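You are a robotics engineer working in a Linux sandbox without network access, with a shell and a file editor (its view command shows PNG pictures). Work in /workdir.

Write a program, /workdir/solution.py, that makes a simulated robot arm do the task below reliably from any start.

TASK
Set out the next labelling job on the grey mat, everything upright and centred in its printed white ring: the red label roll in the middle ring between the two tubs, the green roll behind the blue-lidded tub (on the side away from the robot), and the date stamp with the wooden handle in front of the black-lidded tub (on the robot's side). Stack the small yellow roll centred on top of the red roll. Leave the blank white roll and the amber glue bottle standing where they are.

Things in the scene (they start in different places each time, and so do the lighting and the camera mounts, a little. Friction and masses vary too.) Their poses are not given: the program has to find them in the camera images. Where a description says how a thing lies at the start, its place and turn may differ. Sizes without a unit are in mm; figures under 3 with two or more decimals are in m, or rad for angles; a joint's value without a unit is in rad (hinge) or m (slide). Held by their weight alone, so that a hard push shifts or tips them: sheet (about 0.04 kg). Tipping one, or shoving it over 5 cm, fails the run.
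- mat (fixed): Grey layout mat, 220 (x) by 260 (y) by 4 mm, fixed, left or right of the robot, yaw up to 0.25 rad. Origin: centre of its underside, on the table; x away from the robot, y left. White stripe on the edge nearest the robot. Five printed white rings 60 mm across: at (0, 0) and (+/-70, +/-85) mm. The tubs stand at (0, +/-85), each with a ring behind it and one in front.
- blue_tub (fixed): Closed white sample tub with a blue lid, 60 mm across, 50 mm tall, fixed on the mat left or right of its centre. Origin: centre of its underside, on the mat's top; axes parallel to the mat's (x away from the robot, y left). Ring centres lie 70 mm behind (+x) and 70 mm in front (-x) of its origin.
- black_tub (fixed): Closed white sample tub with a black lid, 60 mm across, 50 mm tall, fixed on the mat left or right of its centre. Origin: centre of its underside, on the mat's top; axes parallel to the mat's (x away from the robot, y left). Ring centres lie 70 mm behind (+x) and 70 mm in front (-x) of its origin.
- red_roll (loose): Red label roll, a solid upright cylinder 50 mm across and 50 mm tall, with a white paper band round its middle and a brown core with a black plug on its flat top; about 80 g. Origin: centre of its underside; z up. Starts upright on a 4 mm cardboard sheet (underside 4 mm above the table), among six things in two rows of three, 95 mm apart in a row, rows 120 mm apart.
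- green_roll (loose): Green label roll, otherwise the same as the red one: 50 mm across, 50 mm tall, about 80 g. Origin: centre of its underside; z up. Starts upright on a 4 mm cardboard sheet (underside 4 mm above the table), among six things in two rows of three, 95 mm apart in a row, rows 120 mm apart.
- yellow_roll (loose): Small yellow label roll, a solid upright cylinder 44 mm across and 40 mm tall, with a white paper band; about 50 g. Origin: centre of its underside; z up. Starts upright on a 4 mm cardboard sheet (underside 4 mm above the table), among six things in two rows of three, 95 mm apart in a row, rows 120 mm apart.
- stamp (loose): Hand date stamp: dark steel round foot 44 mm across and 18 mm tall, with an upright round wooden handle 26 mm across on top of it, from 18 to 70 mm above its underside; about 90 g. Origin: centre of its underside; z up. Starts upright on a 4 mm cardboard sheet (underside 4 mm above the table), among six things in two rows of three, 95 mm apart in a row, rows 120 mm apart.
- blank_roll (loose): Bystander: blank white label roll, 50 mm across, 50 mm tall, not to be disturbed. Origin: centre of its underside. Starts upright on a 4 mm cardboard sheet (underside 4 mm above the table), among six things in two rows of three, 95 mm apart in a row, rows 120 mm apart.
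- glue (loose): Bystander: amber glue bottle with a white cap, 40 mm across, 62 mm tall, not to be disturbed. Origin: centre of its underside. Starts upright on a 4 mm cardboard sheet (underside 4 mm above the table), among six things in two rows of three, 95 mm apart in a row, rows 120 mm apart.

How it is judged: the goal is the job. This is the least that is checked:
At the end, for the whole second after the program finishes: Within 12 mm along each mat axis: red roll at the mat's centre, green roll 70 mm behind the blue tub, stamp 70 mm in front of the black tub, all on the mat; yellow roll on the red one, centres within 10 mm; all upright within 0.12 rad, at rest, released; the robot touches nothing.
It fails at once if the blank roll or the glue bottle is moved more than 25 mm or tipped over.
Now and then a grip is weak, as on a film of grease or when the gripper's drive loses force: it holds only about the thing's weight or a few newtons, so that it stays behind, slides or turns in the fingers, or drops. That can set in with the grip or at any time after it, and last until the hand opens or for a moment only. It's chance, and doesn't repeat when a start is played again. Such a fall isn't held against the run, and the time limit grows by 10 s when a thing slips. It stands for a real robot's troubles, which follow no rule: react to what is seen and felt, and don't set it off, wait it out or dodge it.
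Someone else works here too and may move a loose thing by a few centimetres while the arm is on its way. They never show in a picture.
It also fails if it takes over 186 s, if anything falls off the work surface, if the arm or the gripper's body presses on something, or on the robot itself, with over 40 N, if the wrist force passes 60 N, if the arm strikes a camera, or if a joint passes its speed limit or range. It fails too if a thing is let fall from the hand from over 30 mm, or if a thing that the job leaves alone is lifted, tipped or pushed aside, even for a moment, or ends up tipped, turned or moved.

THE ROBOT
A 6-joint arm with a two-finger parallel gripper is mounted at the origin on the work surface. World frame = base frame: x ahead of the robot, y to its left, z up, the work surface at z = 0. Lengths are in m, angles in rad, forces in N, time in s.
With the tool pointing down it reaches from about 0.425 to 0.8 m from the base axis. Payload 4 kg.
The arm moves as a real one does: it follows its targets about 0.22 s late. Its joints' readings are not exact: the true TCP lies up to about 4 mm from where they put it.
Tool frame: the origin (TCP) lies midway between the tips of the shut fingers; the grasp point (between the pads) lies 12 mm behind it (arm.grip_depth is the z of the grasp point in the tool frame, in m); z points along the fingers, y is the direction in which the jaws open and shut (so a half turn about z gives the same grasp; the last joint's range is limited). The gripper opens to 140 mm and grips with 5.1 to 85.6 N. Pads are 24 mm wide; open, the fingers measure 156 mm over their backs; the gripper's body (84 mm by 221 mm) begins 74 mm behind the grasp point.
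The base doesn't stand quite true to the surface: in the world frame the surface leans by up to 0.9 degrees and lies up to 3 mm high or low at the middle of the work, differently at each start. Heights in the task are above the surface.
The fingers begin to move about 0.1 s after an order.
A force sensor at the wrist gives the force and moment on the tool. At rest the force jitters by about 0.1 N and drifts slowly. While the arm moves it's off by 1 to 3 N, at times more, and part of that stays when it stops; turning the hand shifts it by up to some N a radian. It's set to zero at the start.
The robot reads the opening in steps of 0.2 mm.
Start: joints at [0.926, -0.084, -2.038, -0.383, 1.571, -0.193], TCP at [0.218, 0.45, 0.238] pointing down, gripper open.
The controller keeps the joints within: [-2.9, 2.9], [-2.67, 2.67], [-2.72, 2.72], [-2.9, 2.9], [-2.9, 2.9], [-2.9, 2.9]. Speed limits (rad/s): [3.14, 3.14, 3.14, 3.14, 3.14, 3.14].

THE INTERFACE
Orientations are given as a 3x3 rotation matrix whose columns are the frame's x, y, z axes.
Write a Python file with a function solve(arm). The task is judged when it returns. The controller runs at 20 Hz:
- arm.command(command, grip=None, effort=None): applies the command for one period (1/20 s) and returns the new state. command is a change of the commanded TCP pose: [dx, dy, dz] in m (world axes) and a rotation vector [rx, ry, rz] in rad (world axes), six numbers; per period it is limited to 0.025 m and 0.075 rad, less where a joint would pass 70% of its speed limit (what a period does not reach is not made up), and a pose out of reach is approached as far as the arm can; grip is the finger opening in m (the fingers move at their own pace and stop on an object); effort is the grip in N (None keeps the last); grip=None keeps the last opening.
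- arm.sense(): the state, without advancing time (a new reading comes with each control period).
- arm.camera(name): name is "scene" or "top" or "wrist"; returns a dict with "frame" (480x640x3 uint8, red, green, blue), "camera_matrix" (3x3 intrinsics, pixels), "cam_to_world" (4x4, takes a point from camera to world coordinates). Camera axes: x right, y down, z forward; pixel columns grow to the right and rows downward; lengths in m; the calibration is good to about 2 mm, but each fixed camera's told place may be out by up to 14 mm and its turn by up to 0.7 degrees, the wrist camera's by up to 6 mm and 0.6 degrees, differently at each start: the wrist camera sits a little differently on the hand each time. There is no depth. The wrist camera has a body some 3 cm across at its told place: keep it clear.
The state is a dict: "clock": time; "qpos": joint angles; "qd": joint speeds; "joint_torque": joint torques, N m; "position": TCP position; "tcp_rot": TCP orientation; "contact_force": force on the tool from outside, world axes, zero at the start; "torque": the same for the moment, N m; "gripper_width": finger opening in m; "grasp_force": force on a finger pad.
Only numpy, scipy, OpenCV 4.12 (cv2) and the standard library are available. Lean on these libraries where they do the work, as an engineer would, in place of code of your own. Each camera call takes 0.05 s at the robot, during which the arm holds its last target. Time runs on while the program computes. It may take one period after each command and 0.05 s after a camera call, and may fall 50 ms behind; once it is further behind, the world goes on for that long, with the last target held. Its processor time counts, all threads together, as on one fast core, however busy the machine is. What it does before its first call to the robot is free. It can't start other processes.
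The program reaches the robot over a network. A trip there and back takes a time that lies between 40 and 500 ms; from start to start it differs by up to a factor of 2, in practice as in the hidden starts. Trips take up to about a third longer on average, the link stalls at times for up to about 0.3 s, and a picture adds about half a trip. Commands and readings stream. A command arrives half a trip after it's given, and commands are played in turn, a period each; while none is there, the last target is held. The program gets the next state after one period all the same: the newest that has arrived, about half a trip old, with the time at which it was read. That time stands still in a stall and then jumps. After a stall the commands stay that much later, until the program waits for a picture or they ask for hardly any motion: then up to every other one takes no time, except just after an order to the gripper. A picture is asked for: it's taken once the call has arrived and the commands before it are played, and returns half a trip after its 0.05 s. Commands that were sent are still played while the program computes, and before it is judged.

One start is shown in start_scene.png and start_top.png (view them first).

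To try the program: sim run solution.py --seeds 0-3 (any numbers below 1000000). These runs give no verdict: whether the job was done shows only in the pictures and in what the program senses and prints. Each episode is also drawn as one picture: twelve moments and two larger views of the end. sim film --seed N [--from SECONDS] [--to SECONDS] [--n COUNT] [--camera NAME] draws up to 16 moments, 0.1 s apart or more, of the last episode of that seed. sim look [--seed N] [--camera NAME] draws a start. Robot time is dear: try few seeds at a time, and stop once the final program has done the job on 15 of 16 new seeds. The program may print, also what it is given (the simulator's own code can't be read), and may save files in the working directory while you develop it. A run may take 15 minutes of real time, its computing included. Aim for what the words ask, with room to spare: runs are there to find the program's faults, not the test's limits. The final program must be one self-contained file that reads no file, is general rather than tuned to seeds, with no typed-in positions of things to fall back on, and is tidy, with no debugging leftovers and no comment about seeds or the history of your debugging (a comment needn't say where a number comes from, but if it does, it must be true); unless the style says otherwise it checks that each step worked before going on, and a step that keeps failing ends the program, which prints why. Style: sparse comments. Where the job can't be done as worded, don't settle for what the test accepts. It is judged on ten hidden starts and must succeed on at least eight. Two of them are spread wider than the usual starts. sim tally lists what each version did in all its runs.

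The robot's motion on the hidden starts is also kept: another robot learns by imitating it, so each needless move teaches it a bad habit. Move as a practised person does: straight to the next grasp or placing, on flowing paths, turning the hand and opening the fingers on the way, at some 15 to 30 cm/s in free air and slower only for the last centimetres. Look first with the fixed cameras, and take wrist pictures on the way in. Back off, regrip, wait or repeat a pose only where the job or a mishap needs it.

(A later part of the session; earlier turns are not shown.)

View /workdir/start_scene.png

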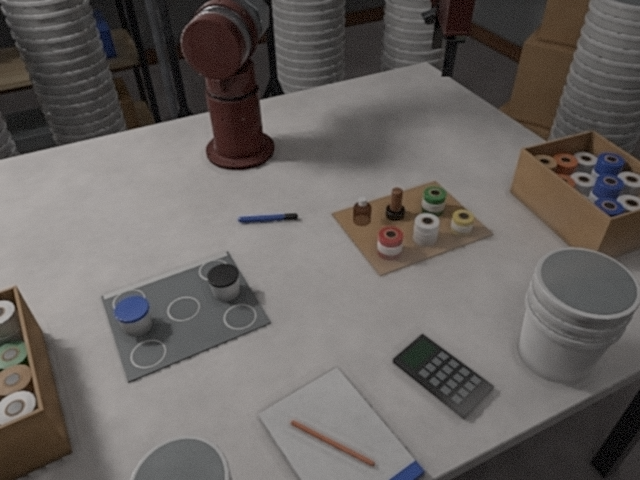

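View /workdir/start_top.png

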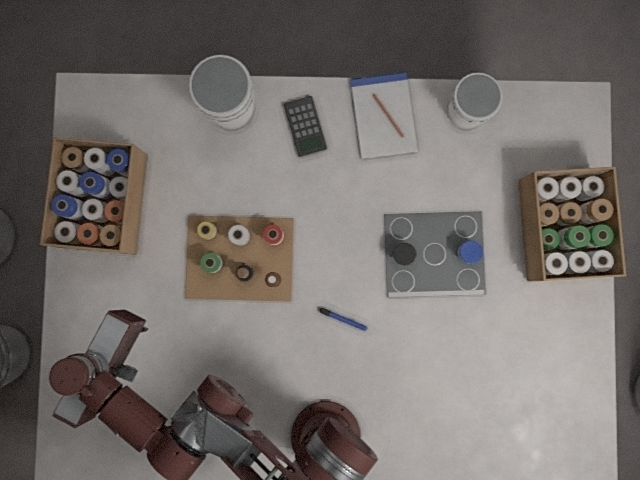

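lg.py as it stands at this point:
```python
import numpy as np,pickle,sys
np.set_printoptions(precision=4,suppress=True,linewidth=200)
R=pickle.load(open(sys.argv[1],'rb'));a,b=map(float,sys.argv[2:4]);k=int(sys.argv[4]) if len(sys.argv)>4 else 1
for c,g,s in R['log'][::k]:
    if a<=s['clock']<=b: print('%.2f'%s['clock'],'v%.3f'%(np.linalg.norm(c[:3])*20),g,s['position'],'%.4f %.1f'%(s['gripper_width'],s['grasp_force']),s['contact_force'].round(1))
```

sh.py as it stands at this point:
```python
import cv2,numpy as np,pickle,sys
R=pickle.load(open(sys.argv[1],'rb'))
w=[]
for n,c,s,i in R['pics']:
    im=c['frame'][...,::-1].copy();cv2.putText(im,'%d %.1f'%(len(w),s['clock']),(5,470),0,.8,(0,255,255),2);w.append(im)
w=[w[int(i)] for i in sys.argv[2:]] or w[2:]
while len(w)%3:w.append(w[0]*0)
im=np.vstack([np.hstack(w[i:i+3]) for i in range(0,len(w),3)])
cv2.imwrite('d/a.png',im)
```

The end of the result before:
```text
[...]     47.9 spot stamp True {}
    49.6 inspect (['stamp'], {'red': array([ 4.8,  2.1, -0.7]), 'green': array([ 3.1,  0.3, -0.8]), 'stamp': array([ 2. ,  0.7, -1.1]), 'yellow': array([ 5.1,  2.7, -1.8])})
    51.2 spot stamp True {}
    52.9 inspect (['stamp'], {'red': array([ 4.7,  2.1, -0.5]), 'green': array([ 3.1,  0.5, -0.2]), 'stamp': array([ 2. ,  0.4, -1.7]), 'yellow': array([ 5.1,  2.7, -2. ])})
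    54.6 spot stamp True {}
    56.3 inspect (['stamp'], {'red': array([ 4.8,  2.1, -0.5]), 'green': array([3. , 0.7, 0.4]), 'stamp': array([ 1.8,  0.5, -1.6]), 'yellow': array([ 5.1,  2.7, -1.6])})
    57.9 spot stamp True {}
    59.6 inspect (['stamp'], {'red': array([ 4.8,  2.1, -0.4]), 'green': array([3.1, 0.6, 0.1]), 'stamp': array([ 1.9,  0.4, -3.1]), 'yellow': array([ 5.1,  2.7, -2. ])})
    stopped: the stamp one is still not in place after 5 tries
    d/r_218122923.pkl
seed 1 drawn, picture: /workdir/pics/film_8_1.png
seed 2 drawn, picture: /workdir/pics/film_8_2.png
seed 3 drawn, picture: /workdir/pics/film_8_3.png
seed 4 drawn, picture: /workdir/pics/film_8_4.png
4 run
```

```bash
cd /workdir; python3 lg.py d/r_218128271.pkl 36.3 39 2; echo; python3 lg.py d/r_218128271.pkl 45.5 50 2;echo; python3 lg.py d/r_218137929.pkl 16.6 19 2; echo; python3 lg.py d/r_218137929.pkl 47.5 52 2; python3 sh.py d/r_218128271.pkl 3 7 9 10 11 12; cp d/a.png d/b.png; python3 sh.py d/r_218118727.pkl 10 11 15; cp d/a.png d/c.png;  python3 sh.py d/r_218122923.pkl 3 10 11; cp d/a.png d/e.png; python3 sh.py d/r_218137929.pkl 10 11 12; python3 -c "
import cv2,numpy as np;cv2.imwrite('d/a.png',np.vstack([cv2.imread(f'd/{k}.png') for k in 'bcea']))"
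```

View /workdir/d/a.png

```text
36.35 v0.022 0.068 [0.4143 0.2644 0.0484] 0.0681 0.0 [ 0.5 -0.7 -0.2]
36.44 v0.000 None [0.4143 0.2643 0.0384] 0.0681 0.0 [-0.8 -0.5 -0.1]
36.52 v0.000 0.0 [0.4142 0.2643 0.0312] 0.0681 0.0 [-0.   0.4 -0.3]
36.67 v0.000 0.0 [0.4139 0.2641 0.0222] 0.0681 0.0 [-0.2 -0.2  0.7]
36.77 v0.000 0.0 [0.4138 0.2638 0.018 ] 0.0681 0.0 [ 0.5  0.3 -0.1]
36.88 v0.000 0.0 [0.4138 0.2637 0.0153] 0.0681 0.0 [-0.5 -0.3  0.1]
36.98 v0.000 0.0 [0.4141 0.2638 0.0145] 0.0644 0.0 [-0.3 -0.2  0.6]
37.02 v0.000 0.0 [0.4142 0.2638 0.0143] 0.0558 0.0 [-0.1 -0.3  0.6]
37.16 v0.000 0.0 [0.4144 0.2639 0.0141] 0.0437 15.0 [-0.8 -0.4  1.9]
37.27 v0.051 None [0.4144 0.2639 0.014 ] 0.0437 8.4 [-0.   0.2  1.2]
37.34 v0.121 None [0.4142 0.2637 0.0137] 0.0439 2.4 [-0.   0.1  0.2]
37.44 v0.190 None [0.4142 0.2637 0.0136] 0.0439 2.2 [0.  0.  0.4]
37.58 v0.241 None [0.4142 0.2637 0.0136] 0.0439 2.2 [ 0.2 -0.1  0.2]
37.67 v0.175 None [0.4138 0.2634 0.0146] 0.0439 2.2 [ 0.3  0.2 -0.8]
37.74 v0.135 None [0.4138 0.2634 0.0179] 0.0439 2.2 [-0.1 -0.  -1.4]
37.88 v0.150 None [0.4137 0.2634 0.0295] 0.0439 2.2 [ 0.2 -0.6 -0.5]
37.97 v0.212 None [0.4137 0.2634 0.0434] 0.0417 0.0 [-0.   0.1 -0.4]
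38.07 v0.229 None [0.4141 0.2632 0.0624] 0.0069 0.0 [-1.7  1.2 -0.7]
38.17 v0.139 None [0.4148 0.2607 0.0803] 0.0007 0.0 [0.  0.6 0.7]
38.25 v0.046 None [0.4153 0.2556 0.0921] 0.0006 0.0 [1.3 0.8 0.4]
38.37 v0.045 0.068 [0.4154 0.2423 0.1024] 0.0006 0.0 [0.2 0.5 2.1]
38.48 v0.109 0.068 [0.4153 0.2229 0.1064] 0.0006 0.0 [-0.3  0.8  0.6]
38.57 v0.172 0.068 [0.4153 0.2055 0.1077] 0.0006 0.0 [ 0.8 -0.2 -0.2]
38.66 v0.226 0.068 [0.4152 0.1916 0.1083] 0.0006 0.0 [-0.5 -0.5  0.5]
38.73 v0.172 0.068 [0.4151 0.1853 0.1084] 0.0041 0.0 [-0.5 -1.2  0.6]
38.87 v0.109 0.068 [0.4146 0.1831 0.1084] 0.0318 0.0 [ 0.  -1.  -0.5]
38.92 v0.045 0.068 [0.4143 0.1856 0.1086] 0.0430 0.0 [-0.7 -1.3 -0.5]

45.50 v0.068 None [ 0.4188 -0.2862  0.0939] 0.0437 9.0 [-0.6 -0.4 -0.3]
45.62 v0.050 None [ 0.423  -0.2833  0.0925] 0.0437 9.0 [-0.9 -1.3  0.3]
45.71 v0.037 None [ 0.4286 -0.2787  0.0903] 0.0437 9.0 [-0.3 -0.6 -0.6]
45.83 v0.023 None [ 0.4372 -0.2717  0.0858] 0.0437 9.0 [ 0.2 -0.1 -0.2]
45.92 v0.000 None [ 0.4425 -0.2673  0.0813] 0.0437 9.0 [ 0.1  0.4 -0.3]
46.02 v0.000 None [ 0.4464 -0.2639  0.0755] 0.0437 9.0 [-0.  -0.  -0.8]
46.13 v0.000 None [ 0.4485 -0.2622  0.0705] 0.0437 9.0 [ 0.3  0.6 -0.5]
46.18 v0.000 None [ 0.4491 -0.2618  0.0686] 0.0437 9.0 [-0.2 -0.3 -0.9]
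46.32 v0.000 None [ 0.4499 -0.2611  0.0648] 0.0437 9.0 [-0.6  0.3 -0.5]
46.42 v0.008 None [ 0.4503 -0.2611  0.0639] 0.0437 9.0 [-0.7  0.3  0.7]
46.52 v0.007 None [ 0.4508 -0.2612  0.0638] 0.0437 9.0 [-0.6 -0.   1.3]
46.62 v0.003 None [ 0.4508 -0.2612  0.0636] 0.0437 9.0 [-0.4 -0.4  1.1]
46.72 v0.001 None [ 0.4508 -0.2611  0.0634] 0.0437 9.0 [-0.3 -0.3  1. ]
46.83 v0.003 None [ 0.4509 -0.2611  0.063 ] 0.0437 9.0 [-0.1 -0.1  1. ]
46.91 v0.004 None [ 0.4509 -0.2611  0.0625] 0.0437 9.0 [-0.2 -0.1  1. ]
46.97 v0.006 None [ 0.4509 -0.2611  0.0622] 0.0437 9.0 [-0.4 -0.2  1.2]
47.12 v0.005 None [ 0.4509 -0.2611  0.0616] 0.0437 9.0 [-0.  -0.2  1.1]
47.20 v0.003 None [ 0.4508 -0.261   0.0614] 0.0437 9.0 [-0.2 -0.4  1.1]
47.33 v0.004 None [ 0.4507 -0.2609  0.0608] 0.0437 9.0 [-0.2 -0.4  1.1]
47.41 v0.005 None [ 0.4506 -0.2609  0.0604] 0.0437 9.0 [ 0.1 -0.7  1.3]
47.50 v0.005 None [ 0.4506 -0.2608  0.06  ] 0.0437 9.0 [ 0.1 -0.5  1.3]
47.60 v0.004 None [ 0.4506 -0.2608  0.0595] 0.0437 9.0 [ 0.1 -0.6  1.3]
47.72 v0.006 None [ 0.4505 -0.2608  0.0591] 0.0437 9.0 [ 0.2 -0.4  1.2]
47.78 v0.001 None [ 0.4506 -0.2608  0.0588] 0.0437 9.0 [-0.  -0.1  1.4]
47.89 v0.005 None [ 0.4505 -0.2608  0.0583] 0.0437 9.0 [ 0.2 -0.1  1.4]
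48.03 v0.008 None [ 0.4506 -0.2608  0.0577] 0.0437 9.0 [ 0.3 -0.2  1.6]
48.09 v0.002 None [ 0.4506 -0.2608  0.0574] 0.0437 9.0 [ 0.5 -0.4  1.4]
48.22 v0.005 None [ 0.4505 -0.2608  0.0569] 0.0437 9.0 [ 0.7 -0.3  1.2]
48.33 v0.003 None [ 0.4506 -0.2608  0.0565] 0.0437 9.0 [ 0.2 -0.3  1.4]
48.42 v0.004 None [ 0.4506 -0.2608  0.0561] 0.0437 9.0 [ 0.1 -0.2  1.3]
48.52 v0.005 None [ 0.4505 -0.2608  0.0556] 0.0437 9.0 [ 0.3 -0.2  1.3]
48.62 v0.004 None [ 0.4505 -0.2608  0.0552] 0.0437 9.0 [-0.2 -0.2  1.1]
48.72 v0.004 None [ 0.4506 -0.2608  0.0548] 0.0437 9.0 [-0.  -0.4  1. ]
48.83 v0.004 None [ 0.4506 -0.2608  0.0543] 0.0437 9.0 [ 0.1 -0.2  1.2]
48.92 v0.000 None [ 0.4506 -0.2608  0.0538] 0.0437 9.0 [ 0.2 -0.2  1.3]
49.01 v0.000 None [ 0.4506 -0.2608  0.0535] 0.0437 9.0 [ 0.3 -0.6  1.4]
49.12 v0.016 None [ 0.4507 -0.2608  0.0531] 0.0437 9.3 [-0.4  0.   3.2]
49.22 v0.000 0.06 [ 0.451  -0.2611  0.0532] 0.0439 9.4 [-0.4  0.2  5.2]
49.32 v0.000 0.06 [ 0.4513 -0.2613  0.0532] 0.0439 9.4 [-0.5  0.3  6.9]
49.40 v0.000 0.06 [ 0.4514 -0.2614  0.0532] 0.0439 9.2 [-0.4  0.2  7.4]
49.52 v0.000 0.06 [ 0.4514 -0.2615  0.0532] 0.0474 2.5 [ 0.6 -1.1  5.4]
49.63 v0.051 None [ 0.451  -0.2611  0.0527] 0.0586 1.7 [-0.  -0.3  4. ]
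49.72 v0.121 None [ 0.4508 -0.261   0.0525] 0.0597 1.7 [ 0.  -0.8  4.2]
49.83 v0.190 None [ 0.4506 -0.2608  0.0525] 0.0599 1.4 [ 0.3 -0.8  3.6]
49.92 v0.260 None [ 0.4504 -0.2606  0.0525] 0.0601 0.7 [ 0.2 -0.7  2.2]

16.71 v0.000 0.0 [ 0.3945 -0.3837  0.0242] 0.0740 0.0 [-0.7 -0.6 -0.6]
16.79 v0.000 0.0 [ 0.3945 -0.3836  0.0196] 0.0740 0.0 [-0.4 -0.7 -0.3]
16.79 v0.000 0.0 [ 0.3945 -0.3836  0.0196] 0.0740 0.0 [-0.4 -0.7 -0.3]
16.93 v0.000 0.0 [ 0.3945 -0.3836  0.0141] 0.0740 0.0 [-0.4 -0.8  0.4]
17.10 v0.000 0.0 [ 0.3947 -0.3838  0.0118] 0.0586 0.0 [ 0.   0.1 -0.2]
17.18 v0.019 None [ 0.3948 -0.384   0.0116] 0.0497 15.0 [-0.8 -0.2  0.4]
17.25 v0.085 None [ 0.3949 -0.3841  0.0116] 0.0497 15.0 [-0.9  0.5  2.2]
17.40 v0.154 None [ 0.3948 -0.3838  0.0111] 0.0498 3.4 [-0.2 -0.4  0. ]
17.48 v0.222 None [ 0.3948 -0.3838  0.0109] 0.0498 3.0 [ 0.  -0.6 -0.2]
17.57 v0.200 None [ 0.3948 -0.3837  0.0108] 0.0498 3.0 [ 0.  -0.6 -0.1]
17.70 v0.143 None [ 0.3945 -0.3834  0.0111] 0.0498 3.0 [ 0.  -0.7 -1.4]
17.77 v0.137 None [ 0.3943 -0.3831  0.0132] 0.0498 3.0 [-0.7 -0.6 -2. ]
17.87 v0.184 None [ 0.3943 -0.3831  0.0215] 0.0498 3.0 [-0.5 -0.  -1. ]
18.00 v0.253 None [ 0.3946 -0.3835  0.0416] 0.0497 3.0 [-0.4 -0.9 -0.6]
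18.11 v0.231 None [ 0.3951 -0.3829  0.062 ] 0.0149 0.0 [0.2 0.1 0.3]
18.17 v0.138 None [ 0.3958 -0.3817  0.0723] 0.0043 0.0 [ 0.8 -1.3  0.5]
18.29 v0.046 None [ 0.3975 -0.3741  0.0894] 0.0006 0.0 [-0.  -0.6  0.9]
18.40 v0.048 0.07400000000000001 [ 0.3997 -0.3603  0.0975] 0.0006 0.0 [-0.4 -1.8  0.3]
18.50 v0.116 0.07400000000000001 [ 0.4028 -0.3412  0.1007] 0.0006 0.0 [ 0.7  0.6 -0.3]
18.57 v0.182 0.07400000000000001 [ 0.4053 -0.3245  0.1013] 0.0006 0.0 [ 0.4  1.3 -1.9]
18.70 v0.249 0.07400000000000001 [ 0.4093 -0.3012  0.1021] 0.0006 0.0 [0.1 0.2 0.9]
18.80 v0.216 0.07400000000000001 [ 0.4109 -0.29    0.1021] 0.0041 0.0 [0.6 1.3 0.4]
18.91 v0.149 0.07400000000000001 [ 0.4112 -0.2875  0.1024] 0.0246 0.0 [ 0.5  0.6 -0.4]
18.97 v0.083 0.07400000000000001 [ 0.4108 -0.2892  0.1029] 0.0374 0.0 [ 0.1  1.5 -0.8]
18.97 v0.018 0.07400000000000001 [ 0.4108 -0.2892  0.1029] 0.0374 0.0 [ 0.1  1.5 -0.8]

47.59 v0.069 None [0.403  0.2882 0.0961] 0.0437 15.0 [-1.3 -1.2  0.2]
47.67 v0.051 None [0.4077 0.2903 0.0944] 0.0437 15.0 [-1.  -0.2  0.1]
47.77 v0.038 None [0.4161 0.293  0.0917] 0.0437 15.0 [-1.  -0.5 -0.2]
47.89 v0.023 None [0.4266 0.2964 0.0859] 0.0437 15.0 [-0.2  0.5  0. ]
47.99 v0.000 None [0.4322 0.2983 0.0802] 0.0437 15.0 [ 0.1 -0.6 -0.9]
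48.09 v0.000 None [0.4356 0.2993 0.0748] 0.0437 15.0 [ 0.5 -0.7 -0.6]
48.20 v0.000 None [0.4376 0.2999 0.0701] 0.0437 15.0 [-0.5 -0.3 -1.3]
48.28 v0.000 None [0.4384 0.3002 0.0674] 0.0437 15.0 [-0.2 -0.4 -0.9]
48.38 v0.006 None [0.439  0.3003 0.0656] 0.0437 15.0 [-0.5 -0.6  0.8]
48.49 v0.008 None [0.4398 0.3007 0.0654] 0.0437 15.0 [-0.3 -0.6  1.6]
48.60 v0.005 None [0.4399 0.3007 0.0649] 0.0437 15.0 [-0.  -0.5  1.3]
48.70 v0.003 None [0.4399 0.3007 0.0647] 0.0437 15.0 [-0.1 -0.3  1.3]
48.73 v0.000 None [0.4399 0.3007 0.0646] 0.0437 15.0 [-0.1 -0.3  1.2]
48.89 v0.004 None [0.4399 0.3007 0.0638] 0.0437 15.0 [-0.3 -0.1  1.2]
48.94 v0.006 None [0.4399 0.3007 0.0635] 0.0437 15.0 [-0.2  0.3  1.3]
49.09 v0.005 None [0.4399 0.3007 0.0629] 0.0437 15.0 [-0.6  0.1  1.3]
49.18 v0.002 None [0.4399 0.3007 0.0627] 0.0437 15.0 [-0.3  0.1  1.3]
49.28 v0.003 None [0.4399 0.3007 0.0624] 0.0437 15.0 [-0.2  0.3  1.2]
49.39 v0.008 None [0.4397 0.3006 0.0617] 0.0437 15.0 [-0.1 -0.1  1.1]
49.48 v0.004 None [0.4396 0.3006 0.0613] 0.0437 15.0 [-0.2 -0.2  0.6]
49.57 v0.004 None [0.4396 0.3006 0.0608] 0.0437 15.0 [0.2 0.  1.5]
49.70 v0.006 None [0.4396 0.3006 0.0603] 0.0437 15.0 [-0.1  0.6  1.3]
49.78 v0.004 None [0.4396 0.3006 0.06  ] 0.0437 15.0 [-0.4  0.4  1.1]
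49.88 v0.005 None [0.4396 0.3005 0.0595] 0.0437 15.0 [-0.3  0.4  1.5]
49.98 v0.004 None [0.4396 0.3005 0.059 ] 0.0437 15.0 [-0.3  0.1  1.5]
50.08 v0.005 None [0.4396 0.3005 0.0585] 0.0437 15.0 [-0.4  0.2  1.2]
50.19 v0.006 None [0.4395 0.3005 0.058 ] 0.0437 15.0 [-0.3  0.1  1.3]
50.27 v0.004 None [0.4396 0.3005 0.0576] 0.0437 15.0 [-0.3  0.2  1.4]
50.36 v0.003 None [0.4396 0.3004 0.0573] 0.0437 15.0 [-0.4  0.4  1.6]
50.44 v0.003 None [0.4396 0.3005 0.0569] 0.0437 15.0 [-0.   0.4  1.5]
50.57 v0.008 None [0.4396 0.3005 0.0563] 0.0437 15.0 [-0.1  0.3  1.5]
50.62 v0.001 None [0.4396 0.3005 0.056 ] 0.0437 15.0 [-0.2  0.1  1.3]
50.80 v0.007 None [0.4396 0.3005 0.0553] 0.0437 15.0 [-0.2  0.4  1.3]
50.88 v0.000 None [0.4396 0.3005 0.055 ] 0.0437 15.2 [-0.2  0.2  1.4]
50.98 v0.025 None [0.4399 0.3005 0.0548] 0.0437 15.8 [-0.5 -0.2  3. ]
51.06 v0.000 0.06 [0.4401 0.3006 0.0547] 0.0437 16.5 [-0.7 -0.2  4.2]
51.14 v0.000 0.06 [0.4403 0.3007 0.0547] 0.0437 17.2 [-0.6 -0.2  5.5]
51.28 v0.000 0.06 [0.4406 0.3008 0.0546] 0.0437 17.9 [-0.6 -0.1  6.6]
51.38 v0.000 0.06 [0.4403 0.3003 0.0541] 0.0485 1.1 [ 0.9 -0.7  3. ]
51.48 v0.051 None [0.4393 0.3001 0.0533] 0.0582 0.0 [ 0.  -0.2  0.7]
51.59 v0.121 None [0.439  0.2997 0.0531] 0.0599 0.0 [ 0.2 -0.2  0.2]
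51.68 v0.190 None [0.439  0.3    0.0535] 0.0599 0.0 [-0.3 -0.3  0. ]
51.80 v0.260 None [0.439  0.3    0.0539] 0.0601 0.0 [-0.4  0.1 -0.3]
51.89 v0.278 None [0.4385 0.2997 0.0554] 0.0601 0.0 [-0.1  0.3 -0.5]
51.96 v0.278 None [0.4384 0.2998 0.0589] 0.0601 0.0 [-0.4 -0.3  0.2]
```

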